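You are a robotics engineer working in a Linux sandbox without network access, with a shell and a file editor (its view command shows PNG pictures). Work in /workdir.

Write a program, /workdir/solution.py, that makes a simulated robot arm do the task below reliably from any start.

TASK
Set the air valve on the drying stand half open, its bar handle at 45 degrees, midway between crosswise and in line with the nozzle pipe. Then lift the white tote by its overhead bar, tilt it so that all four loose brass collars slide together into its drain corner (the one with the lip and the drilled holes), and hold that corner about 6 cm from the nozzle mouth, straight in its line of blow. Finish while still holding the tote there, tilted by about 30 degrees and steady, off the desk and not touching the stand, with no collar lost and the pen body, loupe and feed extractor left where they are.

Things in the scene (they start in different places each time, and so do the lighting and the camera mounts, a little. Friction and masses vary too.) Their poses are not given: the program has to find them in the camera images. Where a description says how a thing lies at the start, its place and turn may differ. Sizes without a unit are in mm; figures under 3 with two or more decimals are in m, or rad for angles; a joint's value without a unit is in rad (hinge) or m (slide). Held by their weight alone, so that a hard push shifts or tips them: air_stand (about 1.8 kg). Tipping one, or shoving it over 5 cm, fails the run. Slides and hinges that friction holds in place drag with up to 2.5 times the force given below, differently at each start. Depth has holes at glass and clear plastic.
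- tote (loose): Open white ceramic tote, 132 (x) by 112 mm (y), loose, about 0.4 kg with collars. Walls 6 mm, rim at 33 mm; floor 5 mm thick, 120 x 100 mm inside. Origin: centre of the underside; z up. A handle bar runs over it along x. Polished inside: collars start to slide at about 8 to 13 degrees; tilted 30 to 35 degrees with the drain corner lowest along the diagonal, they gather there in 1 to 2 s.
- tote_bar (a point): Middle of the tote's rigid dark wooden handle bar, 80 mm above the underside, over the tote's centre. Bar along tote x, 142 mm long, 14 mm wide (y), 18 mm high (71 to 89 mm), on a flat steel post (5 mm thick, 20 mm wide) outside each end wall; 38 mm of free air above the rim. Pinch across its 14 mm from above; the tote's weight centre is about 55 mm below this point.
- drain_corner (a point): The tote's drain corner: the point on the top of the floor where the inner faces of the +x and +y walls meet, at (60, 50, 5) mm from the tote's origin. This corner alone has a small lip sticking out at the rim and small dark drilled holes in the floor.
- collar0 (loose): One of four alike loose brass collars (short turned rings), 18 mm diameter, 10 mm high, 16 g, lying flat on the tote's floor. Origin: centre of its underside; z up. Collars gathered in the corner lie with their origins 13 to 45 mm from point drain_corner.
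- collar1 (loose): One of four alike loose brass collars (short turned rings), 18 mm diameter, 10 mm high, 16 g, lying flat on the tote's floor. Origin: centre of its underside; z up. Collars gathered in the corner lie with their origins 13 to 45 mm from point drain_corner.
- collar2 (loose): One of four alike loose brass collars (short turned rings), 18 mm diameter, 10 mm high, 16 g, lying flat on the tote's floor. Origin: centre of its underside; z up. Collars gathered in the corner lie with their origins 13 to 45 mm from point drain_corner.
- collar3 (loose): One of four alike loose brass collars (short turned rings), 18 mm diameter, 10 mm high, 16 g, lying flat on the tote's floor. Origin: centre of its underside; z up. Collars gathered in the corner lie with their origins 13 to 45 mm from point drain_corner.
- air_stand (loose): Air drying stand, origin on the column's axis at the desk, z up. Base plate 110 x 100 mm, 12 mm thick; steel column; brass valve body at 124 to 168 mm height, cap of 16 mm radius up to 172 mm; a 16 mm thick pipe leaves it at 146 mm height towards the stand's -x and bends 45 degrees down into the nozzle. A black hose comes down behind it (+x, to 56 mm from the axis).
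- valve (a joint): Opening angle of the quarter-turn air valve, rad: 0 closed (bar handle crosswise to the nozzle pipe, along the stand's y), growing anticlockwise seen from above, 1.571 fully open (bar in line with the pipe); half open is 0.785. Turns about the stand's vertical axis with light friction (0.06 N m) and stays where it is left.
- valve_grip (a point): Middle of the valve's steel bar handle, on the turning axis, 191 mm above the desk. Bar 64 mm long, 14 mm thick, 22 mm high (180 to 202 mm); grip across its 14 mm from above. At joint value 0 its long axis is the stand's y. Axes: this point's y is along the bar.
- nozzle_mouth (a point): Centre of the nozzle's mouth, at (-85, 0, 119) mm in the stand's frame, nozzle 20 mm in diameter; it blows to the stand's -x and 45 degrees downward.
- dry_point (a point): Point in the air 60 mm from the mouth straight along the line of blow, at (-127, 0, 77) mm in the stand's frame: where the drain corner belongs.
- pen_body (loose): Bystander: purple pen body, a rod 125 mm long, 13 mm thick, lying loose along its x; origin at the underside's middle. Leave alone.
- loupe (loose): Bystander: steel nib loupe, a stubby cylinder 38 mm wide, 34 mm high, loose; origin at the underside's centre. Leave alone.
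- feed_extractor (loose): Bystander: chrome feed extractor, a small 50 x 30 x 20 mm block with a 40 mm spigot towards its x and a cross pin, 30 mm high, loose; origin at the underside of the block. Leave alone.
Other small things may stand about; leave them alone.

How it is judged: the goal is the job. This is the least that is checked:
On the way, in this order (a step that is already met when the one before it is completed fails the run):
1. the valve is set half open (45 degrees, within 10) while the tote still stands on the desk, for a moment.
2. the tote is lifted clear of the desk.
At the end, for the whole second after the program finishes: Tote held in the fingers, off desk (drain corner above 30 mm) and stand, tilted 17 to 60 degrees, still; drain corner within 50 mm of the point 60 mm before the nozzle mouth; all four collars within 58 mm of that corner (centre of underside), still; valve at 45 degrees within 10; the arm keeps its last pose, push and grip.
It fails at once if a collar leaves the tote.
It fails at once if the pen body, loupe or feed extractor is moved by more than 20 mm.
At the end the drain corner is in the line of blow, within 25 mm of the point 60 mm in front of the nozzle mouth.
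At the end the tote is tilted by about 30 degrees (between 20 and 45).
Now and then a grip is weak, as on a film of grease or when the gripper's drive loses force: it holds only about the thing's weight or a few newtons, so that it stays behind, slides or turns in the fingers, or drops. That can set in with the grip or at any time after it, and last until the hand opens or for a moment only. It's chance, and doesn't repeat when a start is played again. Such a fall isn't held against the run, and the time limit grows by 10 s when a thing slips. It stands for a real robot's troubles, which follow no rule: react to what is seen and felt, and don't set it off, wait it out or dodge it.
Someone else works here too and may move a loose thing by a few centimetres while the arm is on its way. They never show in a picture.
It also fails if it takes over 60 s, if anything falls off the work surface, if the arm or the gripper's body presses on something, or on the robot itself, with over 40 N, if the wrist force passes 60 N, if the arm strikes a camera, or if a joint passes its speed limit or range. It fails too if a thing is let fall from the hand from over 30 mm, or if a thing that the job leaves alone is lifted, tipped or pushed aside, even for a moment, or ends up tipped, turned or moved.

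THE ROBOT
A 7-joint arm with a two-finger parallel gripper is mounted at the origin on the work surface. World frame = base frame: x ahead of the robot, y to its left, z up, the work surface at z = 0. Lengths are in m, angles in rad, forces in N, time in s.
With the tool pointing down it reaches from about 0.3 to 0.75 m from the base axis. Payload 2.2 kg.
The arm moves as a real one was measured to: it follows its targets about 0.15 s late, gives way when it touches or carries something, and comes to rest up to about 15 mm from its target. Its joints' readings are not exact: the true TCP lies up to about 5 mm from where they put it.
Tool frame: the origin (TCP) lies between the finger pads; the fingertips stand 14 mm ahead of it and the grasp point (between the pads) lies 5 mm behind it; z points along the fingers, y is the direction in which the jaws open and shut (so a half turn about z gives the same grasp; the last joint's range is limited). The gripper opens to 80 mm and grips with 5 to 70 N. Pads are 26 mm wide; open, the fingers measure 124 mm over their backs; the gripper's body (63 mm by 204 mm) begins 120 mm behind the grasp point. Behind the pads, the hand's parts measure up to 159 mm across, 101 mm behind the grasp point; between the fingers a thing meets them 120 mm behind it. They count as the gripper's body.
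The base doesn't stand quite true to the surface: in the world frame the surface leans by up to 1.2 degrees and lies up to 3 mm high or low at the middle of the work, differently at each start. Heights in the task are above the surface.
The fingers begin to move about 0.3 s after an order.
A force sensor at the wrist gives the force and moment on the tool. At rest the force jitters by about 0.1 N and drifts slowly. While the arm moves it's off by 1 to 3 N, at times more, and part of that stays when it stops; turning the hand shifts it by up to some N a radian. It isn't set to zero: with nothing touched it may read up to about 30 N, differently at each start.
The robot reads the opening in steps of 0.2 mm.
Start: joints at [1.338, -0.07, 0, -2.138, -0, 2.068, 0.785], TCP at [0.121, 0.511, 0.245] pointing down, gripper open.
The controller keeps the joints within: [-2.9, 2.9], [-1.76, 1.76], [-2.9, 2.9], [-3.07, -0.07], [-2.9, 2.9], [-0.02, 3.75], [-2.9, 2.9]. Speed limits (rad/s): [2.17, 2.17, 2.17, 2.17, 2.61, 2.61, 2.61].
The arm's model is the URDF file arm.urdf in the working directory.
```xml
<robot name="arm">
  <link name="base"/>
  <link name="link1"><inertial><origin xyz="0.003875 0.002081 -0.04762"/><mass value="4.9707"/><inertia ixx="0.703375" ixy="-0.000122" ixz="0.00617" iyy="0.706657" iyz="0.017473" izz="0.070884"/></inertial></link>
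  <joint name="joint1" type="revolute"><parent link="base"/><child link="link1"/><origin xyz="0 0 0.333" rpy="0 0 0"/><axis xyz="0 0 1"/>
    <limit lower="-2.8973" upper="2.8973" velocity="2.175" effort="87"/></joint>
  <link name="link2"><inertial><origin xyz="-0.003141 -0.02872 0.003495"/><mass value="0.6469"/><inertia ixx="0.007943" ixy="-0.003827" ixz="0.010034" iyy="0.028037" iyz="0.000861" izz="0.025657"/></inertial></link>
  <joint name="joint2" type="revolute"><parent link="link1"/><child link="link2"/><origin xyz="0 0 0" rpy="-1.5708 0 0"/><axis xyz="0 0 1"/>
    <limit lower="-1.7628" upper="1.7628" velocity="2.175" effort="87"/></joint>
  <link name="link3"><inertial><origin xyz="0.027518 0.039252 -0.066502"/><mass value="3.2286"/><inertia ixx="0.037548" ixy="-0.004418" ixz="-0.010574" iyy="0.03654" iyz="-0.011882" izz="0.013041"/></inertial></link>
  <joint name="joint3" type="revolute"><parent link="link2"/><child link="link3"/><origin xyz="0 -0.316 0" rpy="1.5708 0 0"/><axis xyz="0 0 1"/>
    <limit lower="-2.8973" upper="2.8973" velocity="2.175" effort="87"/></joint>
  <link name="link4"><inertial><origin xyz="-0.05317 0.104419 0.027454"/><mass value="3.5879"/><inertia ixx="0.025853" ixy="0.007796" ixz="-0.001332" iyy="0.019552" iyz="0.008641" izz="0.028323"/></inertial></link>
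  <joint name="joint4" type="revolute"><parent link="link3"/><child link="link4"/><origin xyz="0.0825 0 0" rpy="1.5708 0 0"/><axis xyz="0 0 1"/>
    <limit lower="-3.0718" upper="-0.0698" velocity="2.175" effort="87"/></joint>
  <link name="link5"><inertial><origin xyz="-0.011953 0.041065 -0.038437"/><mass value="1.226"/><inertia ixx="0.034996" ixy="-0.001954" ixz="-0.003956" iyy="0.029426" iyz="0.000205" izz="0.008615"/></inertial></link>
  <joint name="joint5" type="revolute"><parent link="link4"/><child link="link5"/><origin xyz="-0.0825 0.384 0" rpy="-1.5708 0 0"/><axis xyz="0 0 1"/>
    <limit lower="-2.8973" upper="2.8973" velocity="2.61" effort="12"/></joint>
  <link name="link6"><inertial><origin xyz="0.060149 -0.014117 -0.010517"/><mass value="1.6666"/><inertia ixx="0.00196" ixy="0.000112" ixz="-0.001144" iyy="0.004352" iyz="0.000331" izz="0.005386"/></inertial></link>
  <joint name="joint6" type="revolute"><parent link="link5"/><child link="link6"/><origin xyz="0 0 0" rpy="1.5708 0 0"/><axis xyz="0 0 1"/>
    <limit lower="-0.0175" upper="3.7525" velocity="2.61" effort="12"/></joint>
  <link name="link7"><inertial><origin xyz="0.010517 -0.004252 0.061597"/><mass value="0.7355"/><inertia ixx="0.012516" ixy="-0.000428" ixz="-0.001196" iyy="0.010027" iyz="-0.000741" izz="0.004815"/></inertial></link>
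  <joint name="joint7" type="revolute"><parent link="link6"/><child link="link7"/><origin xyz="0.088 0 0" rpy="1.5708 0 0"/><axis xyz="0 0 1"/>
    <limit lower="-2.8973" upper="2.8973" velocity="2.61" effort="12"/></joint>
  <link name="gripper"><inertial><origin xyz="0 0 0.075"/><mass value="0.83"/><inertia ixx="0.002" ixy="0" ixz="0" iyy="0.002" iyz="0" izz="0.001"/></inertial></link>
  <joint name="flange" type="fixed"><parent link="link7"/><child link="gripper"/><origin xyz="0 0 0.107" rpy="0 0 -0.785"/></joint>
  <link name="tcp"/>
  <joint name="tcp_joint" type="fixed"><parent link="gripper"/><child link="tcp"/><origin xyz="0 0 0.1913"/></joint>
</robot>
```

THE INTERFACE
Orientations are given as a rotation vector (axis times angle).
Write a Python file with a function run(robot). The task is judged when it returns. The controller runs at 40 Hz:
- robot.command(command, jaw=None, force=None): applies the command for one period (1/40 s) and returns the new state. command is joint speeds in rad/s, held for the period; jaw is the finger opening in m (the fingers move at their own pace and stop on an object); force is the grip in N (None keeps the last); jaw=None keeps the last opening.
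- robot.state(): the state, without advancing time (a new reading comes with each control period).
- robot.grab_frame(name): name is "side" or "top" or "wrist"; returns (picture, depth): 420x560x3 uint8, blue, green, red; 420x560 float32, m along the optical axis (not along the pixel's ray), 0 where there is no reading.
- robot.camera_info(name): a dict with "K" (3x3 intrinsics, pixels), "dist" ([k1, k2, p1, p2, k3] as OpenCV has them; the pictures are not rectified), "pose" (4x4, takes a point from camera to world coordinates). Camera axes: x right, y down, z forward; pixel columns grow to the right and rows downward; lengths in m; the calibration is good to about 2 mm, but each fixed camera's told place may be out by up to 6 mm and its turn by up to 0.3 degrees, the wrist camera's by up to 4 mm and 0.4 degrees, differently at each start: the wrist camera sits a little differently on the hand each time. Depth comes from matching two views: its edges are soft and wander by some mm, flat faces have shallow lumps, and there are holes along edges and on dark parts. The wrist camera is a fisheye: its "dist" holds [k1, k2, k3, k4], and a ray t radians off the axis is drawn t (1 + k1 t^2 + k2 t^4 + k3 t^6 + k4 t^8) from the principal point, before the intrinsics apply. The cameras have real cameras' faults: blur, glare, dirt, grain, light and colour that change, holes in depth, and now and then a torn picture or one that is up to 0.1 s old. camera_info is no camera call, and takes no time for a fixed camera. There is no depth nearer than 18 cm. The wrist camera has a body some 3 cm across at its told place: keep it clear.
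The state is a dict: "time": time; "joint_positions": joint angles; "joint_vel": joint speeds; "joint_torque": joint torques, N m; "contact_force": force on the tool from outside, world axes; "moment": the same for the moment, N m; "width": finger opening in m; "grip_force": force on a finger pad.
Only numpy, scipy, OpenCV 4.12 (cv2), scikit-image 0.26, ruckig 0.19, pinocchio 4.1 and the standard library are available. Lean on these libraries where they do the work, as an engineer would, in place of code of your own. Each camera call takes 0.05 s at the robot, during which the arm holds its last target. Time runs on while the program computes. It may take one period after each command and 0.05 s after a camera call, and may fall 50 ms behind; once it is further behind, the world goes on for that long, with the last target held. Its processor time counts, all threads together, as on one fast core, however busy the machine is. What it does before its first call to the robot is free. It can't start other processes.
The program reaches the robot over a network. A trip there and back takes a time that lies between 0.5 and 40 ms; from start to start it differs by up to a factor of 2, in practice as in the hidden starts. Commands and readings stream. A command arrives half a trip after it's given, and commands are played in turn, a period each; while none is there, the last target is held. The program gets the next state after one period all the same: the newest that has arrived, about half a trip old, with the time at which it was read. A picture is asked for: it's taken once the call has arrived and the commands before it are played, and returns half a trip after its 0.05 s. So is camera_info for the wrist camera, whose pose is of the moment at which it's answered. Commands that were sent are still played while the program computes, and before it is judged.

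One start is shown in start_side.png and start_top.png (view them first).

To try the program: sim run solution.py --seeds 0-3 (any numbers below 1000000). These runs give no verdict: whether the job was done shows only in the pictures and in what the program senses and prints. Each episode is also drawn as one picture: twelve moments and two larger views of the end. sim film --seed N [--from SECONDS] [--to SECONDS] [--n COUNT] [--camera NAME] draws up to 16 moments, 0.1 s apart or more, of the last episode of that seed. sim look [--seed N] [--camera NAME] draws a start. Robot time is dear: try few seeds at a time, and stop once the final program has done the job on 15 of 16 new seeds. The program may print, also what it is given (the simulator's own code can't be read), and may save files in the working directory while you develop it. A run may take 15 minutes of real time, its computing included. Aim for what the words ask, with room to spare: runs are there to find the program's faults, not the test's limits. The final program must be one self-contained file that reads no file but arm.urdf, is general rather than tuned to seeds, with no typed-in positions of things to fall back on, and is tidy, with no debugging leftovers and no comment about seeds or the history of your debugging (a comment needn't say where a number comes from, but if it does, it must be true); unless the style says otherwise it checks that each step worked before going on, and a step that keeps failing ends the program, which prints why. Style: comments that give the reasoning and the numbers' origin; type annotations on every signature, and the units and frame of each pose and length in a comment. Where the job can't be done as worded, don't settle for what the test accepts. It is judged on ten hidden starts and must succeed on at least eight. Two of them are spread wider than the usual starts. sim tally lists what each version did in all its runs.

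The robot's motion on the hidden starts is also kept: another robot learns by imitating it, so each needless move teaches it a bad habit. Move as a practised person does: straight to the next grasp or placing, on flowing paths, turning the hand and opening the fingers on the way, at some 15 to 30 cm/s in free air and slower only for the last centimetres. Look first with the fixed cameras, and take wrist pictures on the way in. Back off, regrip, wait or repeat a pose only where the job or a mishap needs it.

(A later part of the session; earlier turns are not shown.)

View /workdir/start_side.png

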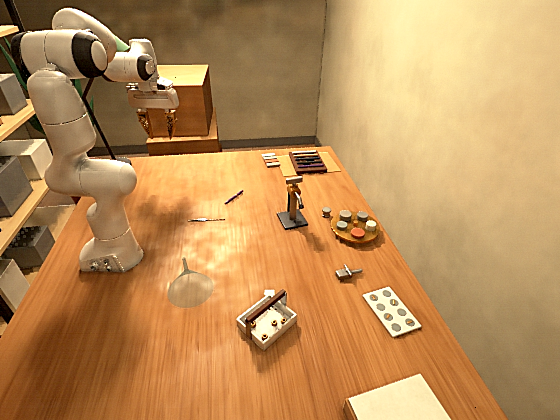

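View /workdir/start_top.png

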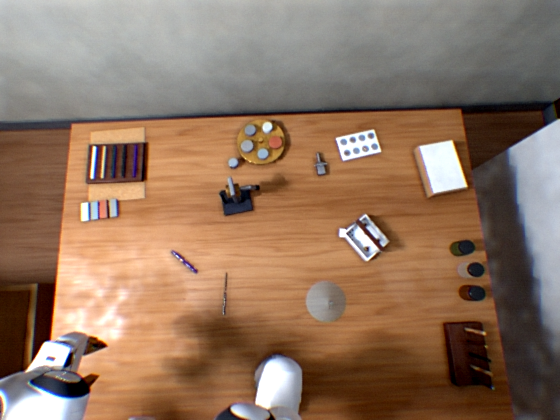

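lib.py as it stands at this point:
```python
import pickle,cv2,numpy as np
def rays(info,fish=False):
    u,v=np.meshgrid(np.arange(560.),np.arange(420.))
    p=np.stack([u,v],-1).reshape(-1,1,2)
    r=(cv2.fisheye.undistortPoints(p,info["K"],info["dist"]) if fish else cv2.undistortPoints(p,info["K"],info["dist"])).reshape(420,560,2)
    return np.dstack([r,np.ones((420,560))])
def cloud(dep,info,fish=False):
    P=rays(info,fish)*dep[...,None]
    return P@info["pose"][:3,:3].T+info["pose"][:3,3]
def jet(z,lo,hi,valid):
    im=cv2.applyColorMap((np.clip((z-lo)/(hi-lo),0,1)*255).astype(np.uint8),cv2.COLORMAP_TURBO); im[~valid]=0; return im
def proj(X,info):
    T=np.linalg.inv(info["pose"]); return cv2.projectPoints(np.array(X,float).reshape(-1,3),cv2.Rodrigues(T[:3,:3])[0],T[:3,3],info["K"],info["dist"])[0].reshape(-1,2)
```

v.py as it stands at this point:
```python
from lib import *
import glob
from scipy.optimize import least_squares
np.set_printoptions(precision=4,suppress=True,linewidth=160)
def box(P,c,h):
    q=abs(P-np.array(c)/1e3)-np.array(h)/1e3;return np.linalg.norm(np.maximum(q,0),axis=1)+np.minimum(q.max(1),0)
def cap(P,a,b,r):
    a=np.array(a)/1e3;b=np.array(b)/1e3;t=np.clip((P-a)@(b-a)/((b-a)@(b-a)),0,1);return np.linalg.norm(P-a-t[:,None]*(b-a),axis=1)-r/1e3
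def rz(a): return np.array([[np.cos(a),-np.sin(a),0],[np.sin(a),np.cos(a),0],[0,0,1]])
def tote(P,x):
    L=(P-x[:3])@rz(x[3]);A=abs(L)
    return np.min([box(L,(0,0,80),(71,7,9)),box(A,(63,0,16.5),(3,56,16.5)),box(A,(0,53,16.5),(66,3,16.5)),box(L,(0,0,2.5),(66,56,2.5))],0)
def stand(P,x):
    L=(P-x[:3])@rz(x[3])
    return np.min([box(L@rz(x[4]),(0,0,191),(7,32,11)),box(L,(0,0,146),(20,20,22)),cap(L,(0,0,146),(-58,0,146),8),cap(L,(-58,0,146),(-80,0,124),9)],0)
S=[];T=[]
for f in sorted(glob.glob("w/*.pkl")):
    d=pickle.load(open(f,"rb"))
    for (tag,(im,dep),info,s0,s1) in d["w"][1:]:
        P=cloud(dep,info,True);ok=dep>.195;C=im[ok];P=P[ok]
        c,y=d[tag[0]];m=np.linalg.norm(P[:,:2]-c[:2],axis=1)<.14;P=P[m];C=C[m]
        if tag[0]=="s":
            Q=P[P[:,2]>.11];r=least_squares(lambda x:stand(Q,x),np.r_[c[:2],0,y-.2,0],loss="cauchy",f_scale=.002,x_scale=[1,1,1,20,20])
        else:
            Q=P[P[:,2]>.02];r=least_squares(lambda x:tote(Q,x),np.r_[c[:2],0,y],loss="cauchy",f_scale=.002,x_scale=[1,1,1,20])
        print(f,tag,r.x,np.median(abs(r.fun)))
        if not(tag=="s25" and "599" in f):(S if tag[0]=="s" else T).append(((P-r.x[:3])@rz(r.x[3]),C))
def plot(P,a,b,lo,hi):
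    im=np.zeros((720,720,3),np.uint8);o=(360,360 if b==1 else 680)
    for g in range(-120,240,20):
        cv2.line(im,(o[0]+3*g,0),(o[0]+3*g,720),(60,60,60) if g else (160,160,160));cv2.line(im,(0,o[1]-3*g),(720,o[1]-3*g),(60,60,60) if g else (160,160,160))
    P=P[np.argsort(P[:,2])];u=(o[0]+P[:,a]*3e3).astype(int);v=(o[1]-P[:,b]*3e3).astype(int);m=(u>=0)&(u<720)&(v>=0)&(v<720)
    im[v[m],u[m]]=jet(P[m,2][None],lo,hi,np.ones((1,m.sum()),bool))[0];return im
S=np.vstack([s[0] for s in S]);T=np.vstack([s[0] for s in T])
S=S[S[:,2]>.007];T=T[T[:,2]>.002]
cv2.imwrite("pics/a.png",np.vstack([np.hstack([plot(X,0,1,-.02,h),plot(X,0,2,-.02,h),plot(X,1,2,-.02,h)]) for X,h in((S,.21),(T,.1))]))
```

```bash
cd /workdir; cat > solution.py <<'E'
"""Set the air valve half open, then hold the tilted tote's drain corner in the nozzle's line of blow.

Things are found by fitting simple solids to depth points: roughly from a fixed camera before the arm
moves, then finely from the wrist camera just before each contact, which also catches a thing that
somebody has moved. The hand's path is a sum of overlapping smooth strokes, so that it rounds corners.

Units are m, rad, N and s. A "frame" is a 4x4 matrix from a thing's own axes to the world's, unless
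its comment names other axes. A "pose" is the TCP's (x, y, z, lean x, lean y, yaw) in the world: the
hand points down, is turned by yaw about the vertical and then by the rotation vector (lean x, lean y, 0).
"""
from __future__ import annotations

from collections import deque
from dataclasses import dataclass
from typing import Any, Callable

import cv2
import numpy as np
import pinocchio as pin
from scipy.optimize import least_squares
from scipy.spatial import cKDTree

Array = np.ndarray
Triple = tuple[float, float, float]

PERIOD = 1 / 40  # s, the controller's
TRIES = 4  # of any one step, before giving up

# From the task's description.
DRY_POINT = np.array([-0.127, 0.0, 0.077])  # m, stand frame
DRAIN_CORNER = np.array([0.060, 0.050, 0.005])  # m, tote frame
BAR_WIDTH = 0.014  # m, of both the valve's handle and the tote's bar
HALF_OPEN = np.radians(45)
JAW_OPEN = 0.080  # m

# Chosen.
TILT = np.radians(32)  # inside the 30 to 35 degrees at which the collars are said to gather
VALVE_TCP_HEIGHT = 0.196  # m, stand frame: the fingertips stay 10 mm above the valve's cap
TOTE_TCP_HEIGHT = 0.075  # m, tote frame: the pads' middle is on the bar's middle
VALVE_FORCE = 25.0  # N: squares the handle between 26 mm pads with four times its greatest drag
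TOTE_FORCE = 65.0  # N: the tilted tote's weight tries to twist the bar between the pads
FREE_SPEED = 0.28  # m/s, peak in free air
CARRY_SPEED = 0.22  # m/s, peak with the tote
NEAR_SPEED = 0.12  # m/s, peak over the last centimetres


class Failure(Exception):
    """The job can't go on; the text says why."""


class Mishap(Exception):
    """A step went wrong in a way that another try may mend."""


# ---------------------------------------------------------------------------------------- geometry

def frame_of(position: Array | Triple = (0, 0, 0), turn: Array | Triple = (0, 0, 0)) -> Array:
    """Frame from a position (m) and a rotation vector (rad), both in the parent's axes."""
    frame = np.eye(4)
    frame[:3, :3] = pin.exp3(np.asarray(turn, float))
    frame[:3, 3] = position
    return frame


def to_parent(frame: Array, points: Array) -> Array:
    """Points (m) from the frame's own axes into its parent's."""
    return points @ frame[:3, :3].T + frame[:3, 3]


def to_local(frame: Array, points: Array) -> Array:
    """Points (m) from the parent's axes into the frame's own."""
    return (points - frame[:3, 3]) @ frame[:3, :3]


def wrap(angle: float, period: float = 2 * np.pi) -> float:
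    """The angle (rad) brought to within half a period of zero."""
    return (angle + period / 2) % period - period / 2


def yaw_of(frame: Array) -> float:
    """Turn (rad) of the frame's x axis about the vertical."""
    return float(np.arctan2(frame[1, 0], frame[0, 0]))


def lean_of(axis: Array) -> Array:
    """Horizontal rotation vector (rad, world) that takes the vertical to a unit axis (world)."""
    sine = np.hypot(axis[0], axis[1])
    return np.array([-axis[1], axis[0], 0.0]) * np.arctan2(sine, axis[2]) / max(sine, 1e-9)


POINT_DOWN = frame_of(turn=(np.pi, 0, 0))
HALF_TURN = frame_of(turn=(0, 0, np.pi))


def tool_frame(pose: Array) -> Array:
    """The tool's frame for a pose."""
    return frame_of(pose[:3], (pose[3], pose[4], 0)) @ frame_of(turn=(0, 0, pose[5])) @ POINT_DOWN


def middle_yaw(position: Array) -> float:
    """Yaw (rad) of a hand at this position (m, world) with the last joint in the middle of its range."""
    return float(np.arctan2(position[1], position[0]) + np.pi / 4)  # the flange is turned by 45 degrees


def pose_of(tool: Array) -> Array:
    """The pose for a tool frame. Its yaw is unwrapped so that the last joint never turns through its stop."""
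    lean = lean_of(-tool[:3, 2])
    middle = middle_yaw(tool[:3, 3])
    yaw = middle + wrap(yaw_of(frame_of(turn=-lean) @ tool) - middle)
    return np.r_[tool[:3, 3], lean[:2], yaw]


# ------------------------------------------------------------------------------------------ shapes
# Signed distances (m) from points (m) in a thing's own frame to its surface. The solids' sizes are
# in mm, from the task's description where it gives them and otherwise read off wrist depth pictures.

def box(points: Array, centre: Triple, half: Triple, yaw: float = 0.0) -> Array:
    """Box with its centre and half sizes in mm, turned by yaw (rad) about its own vertical."""
    x, y, z = (points[:, i] - centre[i] / 1000 for i in range(3))
    if yaw:
        x, y = np.cos(yaw) * x + np.sin(yaw) * y, np.cos(yaw) * y - np.sin(yaw) * x
    x, y, z = abs(x) - half[0] / 1000, abs(y) - half[1] / 1000, abs(z) - half[2] / 1000
    outside = np.sqrt(np.maximum(x, 0) ** 2 + np.maximum(y, 0) ** 2 + np.maximum(z, 0) ** 2)
    return outside + np.minimum(np.maximum(np.maximum(x, y), z), 0)


def rod(points: Array, start: Triple, end: Triple, radius: float) -> Array:
    """Cylinder with its end points and radius in mm."""
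    axis = np.subtract(end, start) / 1000
    half = np.sqrt(axis @ axis) / 2
    offset = points - np.add(start, end) / 2000
    along = offset @ axis / (2 * half)
    across = np.sqrt(np.maximum(np.einsum("ij,ij->i", offset, offset) - along ** 2, 0)) - radius / 1000
    along = abs(along) - half
    return np.hypot(np.maximum(along, 0), np.maximum(across, 0)) + np.minimum(np.maximum(along, across), 0)


def handle_distance(points: Array, valve: float) -> Array:
    """The valve's handle at an opening angle (rad), stand frame."""
    return box(points, (0, 0, 191), (7, 32, 11), valve)


def stand_distance(points: Array, valve: float = 0.0) -> Array:
    """The whole stand, with the valve at an opening angle (rad)."""
    return np.minimum.reduce([
        handle_distance(points, valve),
        box(points, (0, 0, 6), (55, 50, 6)),  # base plate
        rod(points, (0, 0, 0), (0, 0, 172), 16),  # column and cap
        rod(points, (-22, 0, 146), (22, 0, 146), 22),  # valve body
        rod(points, (0, 0, 146), (-61, 0, 146), 8),  # pipe
        rod(points, (-57, 0, 147), (-85, 0, 119), 9),  # nozzle
        rod(points, (22, 0, 146), (50, 0, 133), 6),  # hose
        rod(points, (48, 0, 134), (50, 0, 12), 6),
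    ])


def lip_distance(points: Array) -> Array:
    """The lip at the tote's drain corner."""
    return box(points, (68, 57, 31.5), (12, 13, 1.5), np.pi / 4)


def tote_distance(points: Array) -> Array:
    """The whole tote, without the collars."""
    folded = abs(points)  # walls and posts come in mirrored pairs
    return np.minimum.reduce([
        box(points, (0, 0, 80), (71, 7, 9)),  # bar
        box(points, (0, 0, 2.5), (66, 56, 2.5)),  # floor
        box(folded, (63, 0, 16.5), (3, 56, 16.5)),
        box(folded, (0, 53, 16.5), (66, 3, 16.5)),
        box(folded, (68.5, 0, 50), (2.5, 10, 39)),  # posts
        lip_distance(points),
    ])


def line(start: Triple, end: Triple, count: int) -> Array:
    """Evenly spread points (m) between two points in mm."""
    return np.linspace(start, end, count) / 1000


class Shape:
    """A thing that stands on the desk, with what is needed to search depth points for it."""

    CELL = 0.004  # m, of the table of distances
    RADIUS = 0.16  # m: points this far from the guessed place are looked at
    SHIFT = 0.064  # m: the thing may stand this far from the guessed place, along each axis

    def __init__(self, name: str, distance: Callable[[Array], Array], heights: tuple[float, float],
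                 crest: float, landmarks: Array) -> None:
        self.name = name
        self.distance = distance
        self.heights = heights  # m above the desk: the band whose points tell the thing's place and turn
        self.crest = crest  # m above the desk: few other things rise above this
        self.landmarks = landmarks  # m, own frame: points on top of it that a camera should see
        self.half = int((self.RADIUS + self.SHIFT) / self.CELL) + 2
        across = np.arange(-self.half, self.half + 1) * self.CELL
        up = np.arange(heights[0], heights[1] + self.CELL, self.CELL)
        cells = np.stack(np.meshgrid(up, across, across, indexing="ij"), -1).reshape(-1, 3)[:, [1, 2, 0]]
        self.misfit = np.minimum(abs(distance(cells)), 0.012).astype(np.float32)

    def search(self, points: Array, guess: Array, yaws: Array) -> Array:
        """Best frame on a grid of places round guess (x, y) and of yaws; all in m and rad, desk axes."""
        points = points[(points[:, 2] > self.heights[0]) & (points[:, 2] < self.heights[1])]
        if len(points) < 30:
            raise Mishap(f"too few depth points on the {self.name}")
        points = thin(points, 200)
        side = 2 * self.half + 1
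        steps = np.arange(-round(self.SHIFT / self.CELL), round(self.SHIFT / self.CELL) + 1, 2)
        shifts = np.stack(np.meshgrid(steps, steps), -1).reshape(-1, 2)
        trials = []
        for yaw in yaws:
            frame = frame_of((guess[0], guess[1], 0), (0, 0, yaw))
            cell = np.rint((to_local(frame, points) - (0, 0, self.heights[0])) / self.CELL).astype(int)
            index = (cell + (self.half, self.half, 0)) @ (side, 1, side * side)
            cost = self.misfit[index - (shifts @ (side, 1))[:, None]].sum(1)
            trials.append((cost.min(), frame @ frame_of((*shifts[cost.argmin()] * self.CELL, 0))))
        return min(trials, key=lambda trial: trial[0])[1]

    def coverage(self, points: Array, frame: Array, reach: float) -> float:
        """Share of the landmarks with a point within reach (m); points and frame in the same axes."""
        gaps = cKDTree(points, balanced_tree=False).query(to_parent(frame, self.landmarks))[0]
        return float(np.mean(gaps < reach))


STAND = Shape("stand", stand_distance, (0.110, 0.215), 0.150, np.vstack([
    line((-25, 0, 154), (-60, 0, 154), 6), line((-65, 0, 150), (-78, 0, 138), 3),
    line((0, -6, 202), (0, 6, 202), 3), line((-18, -12, 164), (-18, 12, 164), 3),
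    line((28, 0, 149), (44, 0, 142), 2)]))
TOTE = Shape("tote", tote_distance, (0.016, 0.100), 0.060, np.vstack([
    line((-65, 0, 89), (65, 0, 89), 14), line((-63, 53, 33), (63, 53, 33), 7),
    line((-63, -53, 33), (63, -53, 33), 7)]))
ALL_YAWS = np.radians(np.arange(0, 360, 8.0))


# -------------------------------------------------------------------------------------- perception

def thin(points: Array, count: int) -> Array:
    """At most count of the points, evenly spread over the list."""
    return points if len(points) <= count else points[np.linspace(0, len(points) - 1, count).astype(int)]


def around(points: Array, centre: Array, radius: float) -> Array:
    """The points within a horizontal radius of a centre; all in m, in the same axes."""
    return points[(points[:, 0] - centre[0]) ** 2 + (points[:, 1] - centre[1]) ** 2 < radius ** 2]


class Camera:
    """Turns one camera's depth pictures into points."""

    def __init__(self, robot: Any, name: str) -> None:
        self.robot, self.name = robot, name
        self.info = robot.camera_info(name)
        # Lens distortion is smooth, so rays are worked out for every seventh pixel and interpolated.
        pixels = np.stack(np.meshgrid(np.arange(3.0, 560, 7), np.arange(3.0, 420, 7)), -1)
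        undistort = cv2.fisheye.undistortPoints if name == "wrist" else cv2.undistortPoints
        rays = undistort(pixels.reshape(-1, 1, 2), self.info["K"], self.info["dist"]).reshape(pixels.shape)
        self.rays = np.dstack([cv2.resize(rays, (560, 420)), np.ones((420, 560))]).astype(np.float32)
        self.usable = np.linalg.norm(self.rays[..., :2], axis=2) < 1.5  # the fisheye's rim is too coarse

    def grab(self) -> tuple[Array, Array]:
        """A colour picture and its depth points (m, camera axes)."""
        picture, depth = self.robot.grab_frame(self.name)
        # Soft depth edges hang in the air between a thing and what is behind it: drop the steep pixels.
        window = np.ones((3, 3), np.uint8)
        step = cv2.dilate(depth, window) - cv2.erode(np.where(depth > 0, depth, np.float32(9)), window)
        keep = np.flatnonzero(self.usable & (depth > 0) & (step < 0.03 * depth))
        return picture, self.rays.reshape(-1, 3).take(keep, 0) * depth.take(keep)[:, None]


def desk_frame(points: Array) -> Array:
    """Frame with the desk's surface as its xy plane, from points (m, world) of which most lie on it."""
    points = thin(points[abs(points[:, 2]) < 0.04], 2000)
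    if len(points) < 200:
        raise Mishap("the desk isn't in view")
    terms = np.c_[points[:, :2], np.ones(len(points))]
    plane = np.array([0.0, 0.0, np.median(points[:, 2])])
    for band in (0.015, 0.008, 0.005, 0.004):  # m
        on = abs(terms @ plane - points[:, 2]) < band
        plane = np.linalg.lstsq(terms[on], points[on, 2], rcond=None)[0]
    return frame_of((0, 0, plane[2]), (plane[1], -plane[0], 0))


UPRIGHT = [0, 1, 2, 5]  # of x, y, z and the turns about them: how a thing on the desk can differ
ANY_WAY = [0, 1, 2, 3, 4, 5]


def refine(distance: Callable[[Array], Array], points: Array, frame: Array, free: list[int], noise: float) -> Array:
    """The frame moved along its free axes until the shape fits the points, whose scatter is noise (m)."""
    local = to_local(frame, points)
    local = thin(local[abs(distance(local)) < 0.015], 700)
    if len(local) < 30:
        raise Mishap("too few depth points fit the shape")

    def change(values: Array) -> Array:
        """Frame for changes in the free axes; turns are scaled to their effect 50 mm from the origin."""
        full = np.zeros(6)
        full[free] = values
        return frame_of(full[:3], full[3:] / 0.05)

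    fit = least_squares(lambda values: distance(to_local(change(values), local)), np.zeros(len(free)),
                        loss="soft_l1", f_scale=noise, x_scale=0.005, ftol=1e-3, max_nfev=12)
    return frame @ change(fit.x)


def lip_counts(points: Array, tote: Array) -> tuple[int, int]:
    """Points on the lip's overhang, and on its place at the opposite corner; points and tote in the same axes."""
    counts = []
    for frame in (tote, tote @ HALF_TURN):
        local = to_local(frame, points)
        overhang = (local[:, 0] > 0.069) | (local[:, 1] > 0.059)
        counts.append(int(np.sum(overhang & (lip_distance(local) < 0.010))))
    return counts[0], counts[1]


@dataclass
class Survey:
    """What a fixed camera saw before the arm moved."""

    desk: Array  # frame
    points: Array  # m, desk axes: everything that rises from the desk
    stand: Array  # frame
    tote: Array  # frame


def spot(shape: Shape, points: Array) -> Array:
    """Frame of the best match to a shape among all the things of its height; m, desk axes."""
    crest = points[(points[:, 2] > shape.crest) & (points[:, 2] < shape.heights[1])]
    cells = np.floor(crest[:, :2] / 0.01).astype(int) + 100  # 1 cm cells, to 1 m from the base
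    occupied = np.zeros((200, 200), np.uint8)
    occupied[cells[:, 0], cells[:, 1]] = 1
    labels = cv2.connectedComponents(cv2.dilate(occupied, np.ones((2, 2), np.uint8)))[1][cells[:, 0], cells[:, 1]]
    matches = []
    for label in np.flatnonzero(np.bincount(labels) >= 15):
        guess = np.median(crest[labels == label], 0)
        near = around(points, guess, shape.RADIUS)
        try:
            frame = shape.search(near, guess, ALL_YAWS)
        except Mishap:
            continue
        # A true match has points on all its landmarks, and none in the air in or over it.
        inside = to_local(frame, around(near, frame[:3, 3], 0.07))
        stray = np.mean(abs(shape.distance(inside)) > 0.015) if len(inside) else 1.0
        matches.append((shape.coverage(near, frame, 0.014) - stray, frame, near))
    if not matches or max(match[0] for match in matches) < 0.5:
        raise Mishap(f"nothing looks like the {shape.name}")
    _, frame, near = max(matches, key=lambda match: match[0])
    return refine(shape.distance, near[near[:, 2] > shape.heights[0]], frame, [0, 1, 5], 0.004)


def survey(camera: Camera) -> Survey:
    """Find the desk, the stand and the tote in one picture from a fixed camera."""
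    points = to_parent(camera.info["pose"], camera.grab()[1])
    radius = np.hypot(points[:, 0], points[:, 1])
    points = points[(radius > 0.22) & (radius < 0.92) & (points[:, 0] > 0)]  # the arm's reach and a margin
    desk = desk_frame(points)
    points = to_local(desk, points)
    points = points[(points[:, 2] > 0.012) & (points[:, 2] < 0.22)]  # the hand waits above this
    stand, tote = spot(STAND, points), spot(TOTE, points)
    here, opposite = lip_counts(around(points, tote[:3, 3], TOTE.RADIUS), tote)
    return Survey(desk, points, desk @ stand, desk @ (tote if here >= opposite else tote @ HALF_TURN))


def locate(shape: Shape, points: Array, guess: Array, yaws: Array) -> Array:
    """Frame of a thing on the desk from wrist points (m, world), searched for round a guessed frame."""
    points = around(points, guess[:3, 3], 0.25)
    desk = desk_frame(points)
    points = around(to_local(desk, points), guess[:3, 3], shape.RADIUS)
    points = points[points[:, 2] > 0.008]
    frame = shape.search(points, guess[:2, 3], yaws)
    return desk @ frame, to_parent(desk, points)


def locate_stand(points: Array, guess: Array) -> tuple[Array, float | None]:
    """The stand's frame and the valve's angle (rad; None if the handle is hidden) from wrist points (m, world)."""
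    stand, points = locate(STAND, points, guess, yaw_of(guess) + np.radians(np.arange(-32, 33, 8.0)))
    height = to_local(stand, points)[:, 2]
    body, handle = points[height < 0.176], around(points[(height > 0.190) & (height < 0.215)], stand[:3, 3], 0.045)
    stand = refine(stand_distance, body, stand, UPRIGHT, 0.001)
    if STAND.coverage(points, stand, 0.007) < 0.3:
        raise Mishap("the stand doesn't fit the wrist picture")
    if len(handle) < 150:  # the whole handle gives some 800 points
        return stand, None
    angles = np.radians(np.arange(-45, 135, 3.0))
    valve = 0.0
    for _ in range(2):  # the handle and the axis it turns on sharpen each other
        top = thin(to_local(stand, handle), 200)
        top[:, 2] = 0.191
        # Squared depth into the bar's outline is least when the points lie evenly about its middle line.
        valve = min(angles, key=lambda angle: np.sum((top[:, 0] * np.cos(angle) + top[:, 1] * np.sin(angle)) ** 2))
        angles = valve + np.radians(np.arange(-5, 5, 0.5))
        stand = refine(lambda local: stand_distance(local, valve), points, stand, UPRIGHT, 0.001)
    return stand, float(valve)


def locate_tote(points: Array, guess: Array) -> Array:
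    """The frame of the tote on the desk from wrist points (m, world)."""
    tote, points = locate(TOTE, points, guess, yaw_of(guess) + np.radians(np.arange(-88, 89, 8.0)))
    tote = refine(tote_distance, points, tote, UPRIGHT, 0.001)
    if TOTE.coverage(points, tote, 0.007) < 0.4:
        raise Mishap("the tote doesn't fit the wrist picture")
    here, opposite = lip_counts(points, tote)
    return tote @ HALF_TURN if opposite > 40 + 3 * here else tote


def locate_held_tote(points: Array, expected: Array) -> Array:
    """The held tote's frame from wrist points (m); points, expected frame and result all in tool axes."""
    points = around(points[points[:, 2] < 0.13], np.zeros(2), 0.13)
    sample = thin(points, 250)
    # Between flat pads the bar can only pivot about the jaws' axis or slide.
    trials = [frame_of((0, 0, sag), (0, pivot, 0)) @ expected
              for pivot in np.radians(np.arange(-36, 37, 6.0)) for sag in (0.0, 0.010)]
    tote = min(trials, key=lambda frame: np.minimum(abs(tote_distance(to_local(frame, sample))), 0.01).sum())
    tote = refine(tote_distance, points, tote, ANY_WAY, 0.001)
    if np.sum(abs(tote_distance(to_local(tote, points))) < 0.003) < 600:
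        raise Mishap("the tote isn't seen in the hand")
    return tote


# ------------------------------------------------------------------------------------------ motion

@dataclass
class Stroke:
    """One straight change of pose, with its speed rising and falling along half cosines."""

    change: Array  # difference of two poses
    start: float  # s, on the arm's path clock
    duration: float  # s
    ramp: float  # s, to speed up and to slow down

    @staticmethod
    def of(change: Array, speed: float, start: float = 0.0, turn_rate: float = 1.2) -> Stroke:
        """The quickest gentle stroke within a speed (m/s) and a rate of turn (rad/s)."""
        cruise = max(np.linalg.norm(change[:3]) / speed, np.linalg.norm(change[3:]) / turn_rate, 0.05)
        ramp = min(0.4, np.sqrt(0.4 * cruise))
        return Stroke(change, start, max(cruise, ramp) + ramp, ramp)

    def at(self, time: float) -> Array:
        """The part of the change that is done at a time (s)."""
        def covered(elapsed: float) -> float:
            """Way since the start of a ramp, in s at full speed."""
            rising = min(max(elapsed, 0.0), self.ramp)
            return (rising - np.sin(np.pi * rising / self.ramp) * self.ramp / np.pi) / 2 + max(elapsed - self.ramp, 0)

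        cruise = self.duration - self.ramp
        return self.change * (covered(time - self.start) - covered(time - self.start - cruise)) / cruise


class Arm:
    """Plays strokes, trims out the arm's sag and friction, and takes wrist pictures."""

    LAG = 7  # periods by which the arm's readings trail its targets
    MODEL = pin.buildModelFromUrdf("arm.urdf")
    DATA = MODEL.createData()
    TCP = MODEL.getFrameId("tcp")

    def __init__(self, robot: Any) -> None:
        self.robot = robot
        self.camera = Camera(robot, "wrist")
        self.state = robot.state()
        self.joints = np.array(self.state["joint_positions"])  # rad, the controller's target
        self.mount = np.linalg.inv(self.tool()) @ self.camera.info["pose"]  # camera to tool axes
        self.origin = pose_of(self.tool())  # the pose that the strokes are added to
        self.strokes: list[Stroke] = []
        self.clock = 0.0  # s of path played; it stands still during pictures
        self.recent = deque([self.origin] * self.LAG, self.LAG)
        self.trim = np.zeros(6)  # added to the pose to bring the measured one onto the path
        self.trimming = True  # off while the hand is tied to something that the trim would push
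        self.jaw, self.force = JAW_OPEN, VALVE_FORCE

    def forward(self, joints: Array) -> Array:
        """The tool's frame at these joint angles (rad)."""
        pin.framesForwardKinematics(self.MODEL, self.DATA, joints)
        return self.DATA.oMf[self.TCP].homogeneous

    def inverse(self, pose: Array, joints: Array, rounds: int = 2) -> Array:
        """Joint angles (rad) for a pose, near the given ones; the spare freedom keeps the elbow up."""
        goal = tool_frame(pose)
        for _ in range(rounds):
            tool = self.forward(joints)
            error = np.r_[goal[:3, 3] - tool[:3, 3], pin.log3(goal[:3, :3] @ tool[:3, :3].T)]
            jacobian = pin.computeFrameJacobian(self.MODEL, self.DATA, joints, self.TCP, pin.LOCAL_WORLD_ALIGNED)
            solver = jacobian.T @ np.linalg.inv(jacobian @ jacobian.T + 1e-4 * np.eye(6))
            upright = -np.eye(7)[2] * joints[2] * min(0.5, 10 * np.linalg.norm(error))  # only while it moves
            joints = np.clip(joints + solver @ (error - jacobian @ upright) + upright,
                             self.MODEL.lowerPositionLimit + 0.06, self.MODEL.upperPositionLimit - 0.06)
        return joints

    def can_reach(self, pose: Array) -> bool:
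        """Whether the joints can go from the path's end to a pose within their ranges."""
        joints = self.joints
        for between in np.linspace(self.goal(), pose, 8):
            joints = self.inverse(between, joints, 3)
        return bool(abs(self.forward(joints) - tool_frame(pose)).max() < 0.002)

    def tool(self) -> Array:
        """The tool's measured frame."""
        return self.forward(np.asarray(self.state["joint_positions"]))

    def pose_at(self, time: float) -> Array:
        """The path's pose at a time (s) on its clock."""
        return self.origin + sum(stroke.at(time) for stroke in self.strokes)

    def goal(self) -> Array:
        """The pose at which the path ends."""
        return self.origin + sum(stroke.change for stroke in self.strokes)

    def remaining(self) -> float:
        """Time (s) until the path ends."""
        return max([stroke.start + stroke.duration - self.clock for stroke in self.strokes], default=0.0)

    def move(self, pose: Array, speed: float, overlap: float = 0.0, turn_rate: float = 1.2) -> None:
        """Extend the path to a pose, starting overlap (s) before its present end; speeds in m/s and rad/s."""
        start = self.clock + max(self.remaining() - overlap, 0.0)
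        self.strokes.append(Stroke.of(pose - self.goal(), speed, start, turn_rate))

    def halt(self) -> None:
        """Drop the rest of the path. The arm's lag softens the stop."""
        self.origin, self.strokes = self.pose_at(self.clock), []

    def step(self) -> None:
        """Play one period."""
        self.clock += PERIOD
        self.origin = self.origin + sum(s.change for s in self.strokes if s.start + s.duration <= self.clock)
        self.strokes = [s for s in self.strokes if s.start + s.duration > self.clock]
        pose = self.pose_at(self.clock)
        if self.trimming:
            # The lag is known only roughly, so the error counts less the faster the hand goes.
            pace = np.linalg.norm((pose - self.recent[0]) * (1, 1, 1, 0.2, 0.2, 0.2)) / (self.LAG * PERIOD)
            error = self.recent[0] - pose_of(self.tool())
            error[5] = wrap(error[5])
            limit = np.array([0.02, 0.02, 0.02, 0.06, 0.06, 0.06])
            self.trim = np.clip(self.trim + error * PERIOD * 3.0 / (1 + (pace / 0.08) ** 2), -limit, limit)
        self.recent.append(pose)
        speeds = (self.inverse(pose + self.trim, self.joints) - self.joints) / PERIOD
        speeds /= max(1.0, np.max(abs(speeds) / (0.75 * self.MODEL.velocityLimit)))
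        self.joints = self.joints + speeds * PERIOD
        self.state = self.robot.command(speeds, jaw=self.jaw, force=self.force)

    def play(self, until: float = 0.0, watch: Callable[[], None] = lambda: None) -> None:
        """Play the path until this much (s) of it is left. After each period, watch may raise a Mishap."""
        while self.remaining() > until:
            self.step()
            watch()

    def wait(self, done: Callable[[], bool], timeout: float) -> bool:
        """Play until done, for at most timeout (s); whether it was."""
        for _ in range(round(timeout / PERIOD)):
            if done():
                return True
            self.step()
        return done()

    def look(self) -> tuple[Array, Array, Array]:
        """A wrist picture, its depth points (m, tool axes) and the tool's frame when it was taken."""
        before = self.state
        picture, points = self.camera.grab()
        self.state = self.robot.state()
        # The picture is taken as the call arrives, 0.05 s before the reading that comes back with it.
        share = np.clip(1 - 0.05 / max(self.state["time"] - before["time"], 0.05), 0, 1)
        joints = (1 - share) * before["joint_positions"] + share * self.state["joint_positions"]
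        self.recent.extend([self.recent[-1]] * round((self.state["time"] - before["time"]) / PERIOD))
        return picture, to_parent(self.mount.astype(np.float32), points), self.forward(joints)

    def look_at_desk(self) -> Array:
        """The wrist camera's depth points (m, world)."""
        _, points, tool = self.look()
        return to_parent(tool.astype(np.float32), points)
E
cat > t1.py <<'E'
import pickle,glob,time,numpy as np,cv2
import solution as S
np.set_printoptions(precision=4,suppress=True,linewidth=170)
class R:
    def __init__(s,d): s.d=d
    def camera_info(s,n): return s.d[n+"_info"]
    def grab_frame(s,n): return s.d[n][0]
def p(F): return np.r_[F[:3,3]*1000,np.degrees(S.yaw_of(F))].round(1)
St=[];To=[]
for f in sorted(glob.glob("data/*.pkl"))+sorted(glob.glob("w/*.pkl")):
    d=pickle.load(open(f,"rb"))
    for n in ("side","top"):
        t=time.process_time()
        try:
            s=S.survey(S.Camera(R(d),n));print(f,n,p(s.stand),p(s.tote),S.lip_counts(S.to_parent(s.desk,s.points),s.tote),round(time.process_time()-t,3))
        except S.Mishap as e: print(f,n,e)
    for tag,fr,info,s0,s1 in d.get("w",[0])[1:]:
        c=S.Camera(R({"wrist_info":info,"wrist":[fr]}),"wrist");t=time.process_time()
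        P=S.to_parent(info["pose"].astype(np.float32),c.grab()[1])
        try:
            if tag[0]=="s": F,v=S.locate_stand(P,s.stand);print("    ",tag,p(F),v and np.degrees(v),round(time.process_time()-t,3));St.append(S.around(S.to_local(F,P),(0,0),.12))
            else: F=S.locate_tote(P,s.tote);print("    ",tag,p(F),S.lip_counts(P,F),round(time.process_time()-t,3));To.append(S.around(S.to_local(F,P),(0,0),.12))
        except S.Mishap as e: print(tag,e)
from lib import jet
def plot(P,a,b,lo,hi):
    im=np.zeros((660,660,3),np.uint8);o=(330,330 if b==1 else 640)
    for g in range(-120,240,20):
        cv2.line(im,(o[0]+3*g,0),(o[0]+3*g,720),(60,60,60) if g else (160,160,160));cv2.line(im,(0,o[1]-3*g),(720,o[1]-3*g),(60,60,60) if g else (160,160,160))
    P=P[np.argsort(P[:,2])];u=(o[0]+P[:,a]*3e3).astype(int);v=(o[1]-P[:,b]*3e3).astype(int);m=(u>=0)&(u<660)&(v>=0)&(v<660)
    im[v[m],u[m]]=jet(P[m,2][None],lo,hi,np.ones((1,m.sum()),bool))[0];return im
A=np.vstack(St);T=np.vstack(To);A=A[A[:,2]>.007];T=T[T[:,2]>.003]
cv2.imwrite("pics/a.png",np.vstack([np.hstack([plot(X,0,1,-.02,h),plot(X,0,2,-.02,h),plot(X,1,2,-.02,h)]) for X,h in((A,.21),(T,.1))]))
E
OMP_NUM_THREADS=1 OPENBLAS_NUM_THREADS=1 python t1.py
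```

View /workdir/pics/a.png

```text
data/c0.pkl side [524.4 296.1 -10.5 129.4] [ 480.6 -305.1  -12.   -29.4] (24, 1) 0.162
data/c0.pkl top [520.7 289.9   1.7 124.4] [ 480.5 -312.5   -0.7  -30.6] (19, 3) 0.262
data/c1.pkl side [704.  112.4  -3.6  82.2] [ 500.5 -115.8   -5.2    7.3] (0, 0) 0.118
data/c1.pkl top [710.1 103.6   3.   84.6] [ 506.9 -122.     0.4    5.5] (26, 0) 0.194
data/c2.pkl side [474.4 267.4   4.   99.8] [ 554.9 -242.5   -3.2  -55.7] (24, 6) 0.119
data/c2.pkl top [473.4 263.    3.8  94.1] [ 553.3 -251.4   -3.   -55.7] (24, 0) 0.185
data/c3.pkl side nothing looks like the stand
data/c3.pkl top [594.2 243.   -8.  117.5] [ 566.6 -300.2   -9.6   -0.4] (15, 2) 0.188
data/c4.pkl side [501.  257.7   3.5 102. ] [ 590.8 -185.5   -2.8 -152. ] (3, 1) 0.163
data/c4.pkl top [496.4 252.6   6.5 104.4] [ 595.7 -194.3    0.8   29. ] (27, 0) 0.195
data/c5.pkl side [585.4 377.   11.6 122.8] [ 478.5 -296.    -1.9  -60.2] (18, 1) 0.157
data/c5.pkl top [591.  378.4   5.9 114.9] [ 477.1 -295.5   -5.8  -55.8] (28, 0) 0.276
data/c6.pkl side [489.5 268.1   3.8 120.2] [ 528.6 -123.6    2.3  -12.6] (1, 0) 0.152
data/c6.pkl top [481.9 261.7  -1.7 122.5] [ 526.4 -130.3   -1.7  -11. ] (31, 1) 0.282
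data/c7.pkl side [600.3 194.7   4.7 104.9] [ 548.6 -158.1    5.4  -25.6] (9, 5) 0.18
data/c7.pkl top [594.7 200.8  -5.2 111.6] [ 547.9 -159.1   -3.4  -25.6] (33, 0) 0.219
w/444_316.pkl side [448.9 322.3  -1.  114.3] [ 479.5 -101.5    0.7  -40.9] (4, 0) 0.123
w/444_316.pkl top nothing looks like the tote
     s30 [452.5 311.4  -6.9 105.5] 7.0 0.084
     s25 [451.9 311.8  -6.6 105.5] 7.499999999999999 0.079
     t20 [ 475.5 -107.8   -3.5  -39.6] (147, 0) 0.035
     t14 [ 472.7 -104.9   -3.6  -39.3] (269, 0) 0.035
w/540_133.pkl side [537.1 142.6  10.  105.2] [ 547.4 -292.5    5.    31. ] (8, 2) 0.101
w/540_133.pkl top [540.9 137.5   2.9  94.9] [ 547.  -301.3   -2.4   31.3] (30, 0) 0.162
     s30 [539.5 138.9   2.1  97.1] 13.0 0.05
     s25 [539.3 139.9   2.2  97.3] 12.000000000000002 0.049
     t20 [ 544.4 -300.3   -0.3   33.4] (157, 0) 0.045
     t14 [ 542.6 -301.6   -0.6   31.3] (260, 0) 0.048
w/582_300.pkl side nothing looks like the stand
w/582_300.pkl top [589.9 308.4   3.6 127.2] [ 559.4 -289.     5.   -16.6] (24, 0) 0.135
     s30 [586.9 299.7   0.3 126.2] 1.5000000000000002 0.047
     s25 [586.4 300.7   0.5 126.5] -1.0000000000000002 0.055
     t20 [ 558.1 -286.6    2.   -16.2] (199, 0) 0.034
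     t14 [ 557.9 -286.     2.   -16.2] (271, 0) 0.035
w/594_385.pkl side [587.  386.    2.3  99.6] [ 529.3 -203.     7.8  -24. ] (16, 4) 0.092
w/594_385.pkl top [602.4 389.9  -4.1  98.8] [ 536.8 -202.8   -1.4  -24. ] (25, 1) 0.149
     s30 [594.5 380.3  -1.5 101. ] 3.0000000000000004 0.048
     s25 [594.6 380.1  -1.  100.3] 2.0 0.045
     t20 [ 534.9 -204.3    4.1  -23.5] (189, 0) 0.034
     t14 [ 536.5 -205.3    4.4  -22.8] (266, 0) 0.033
w/599_217.pkl side [595.8 225.6  -1.9 101.6] [534.  -80.7  -2.5 -32.6] (6, 2) 0.137
w/599_217.pkl top [604.3 225.7   5.  103.4] [544.8 -88.4   3.9 -31.3] (36, 0) 0.233
     s30 [600.4 212.9   4.7  97.3] 18.0 0.089
     s25 [582.8 187.1   4.9  98.4] None 0.056
     t20 [540.6 -96.5   3.6 -28.7] (148, 0) 0.064
     t14 [536.9 -94.4   3.3 -29.3] (270, 0) 0.059
w/650_150.pkl side [643.7 165.3  -8.5 120.9] [ 508.9 -217.    -5.2 -151.5] (4, 0) 0.169
w/650_150.pkl top [662.4 157.8  -5.5 117.8] [ 522.5 -225.4   -1.3   30.7] (15, 0) 0.25
     s30 [654.2 150.7  -0.1 110.3] 21.0 0.088
     s25 [654.2 151.6  -0.2 110.4] 18.5 0.091
     t20 [ 513.3 -230.9    4.2   30.7] (177, 0) 0.059
     t14 [ 513.  -231.2    4.    30.1] (247, 0) 0.059
```

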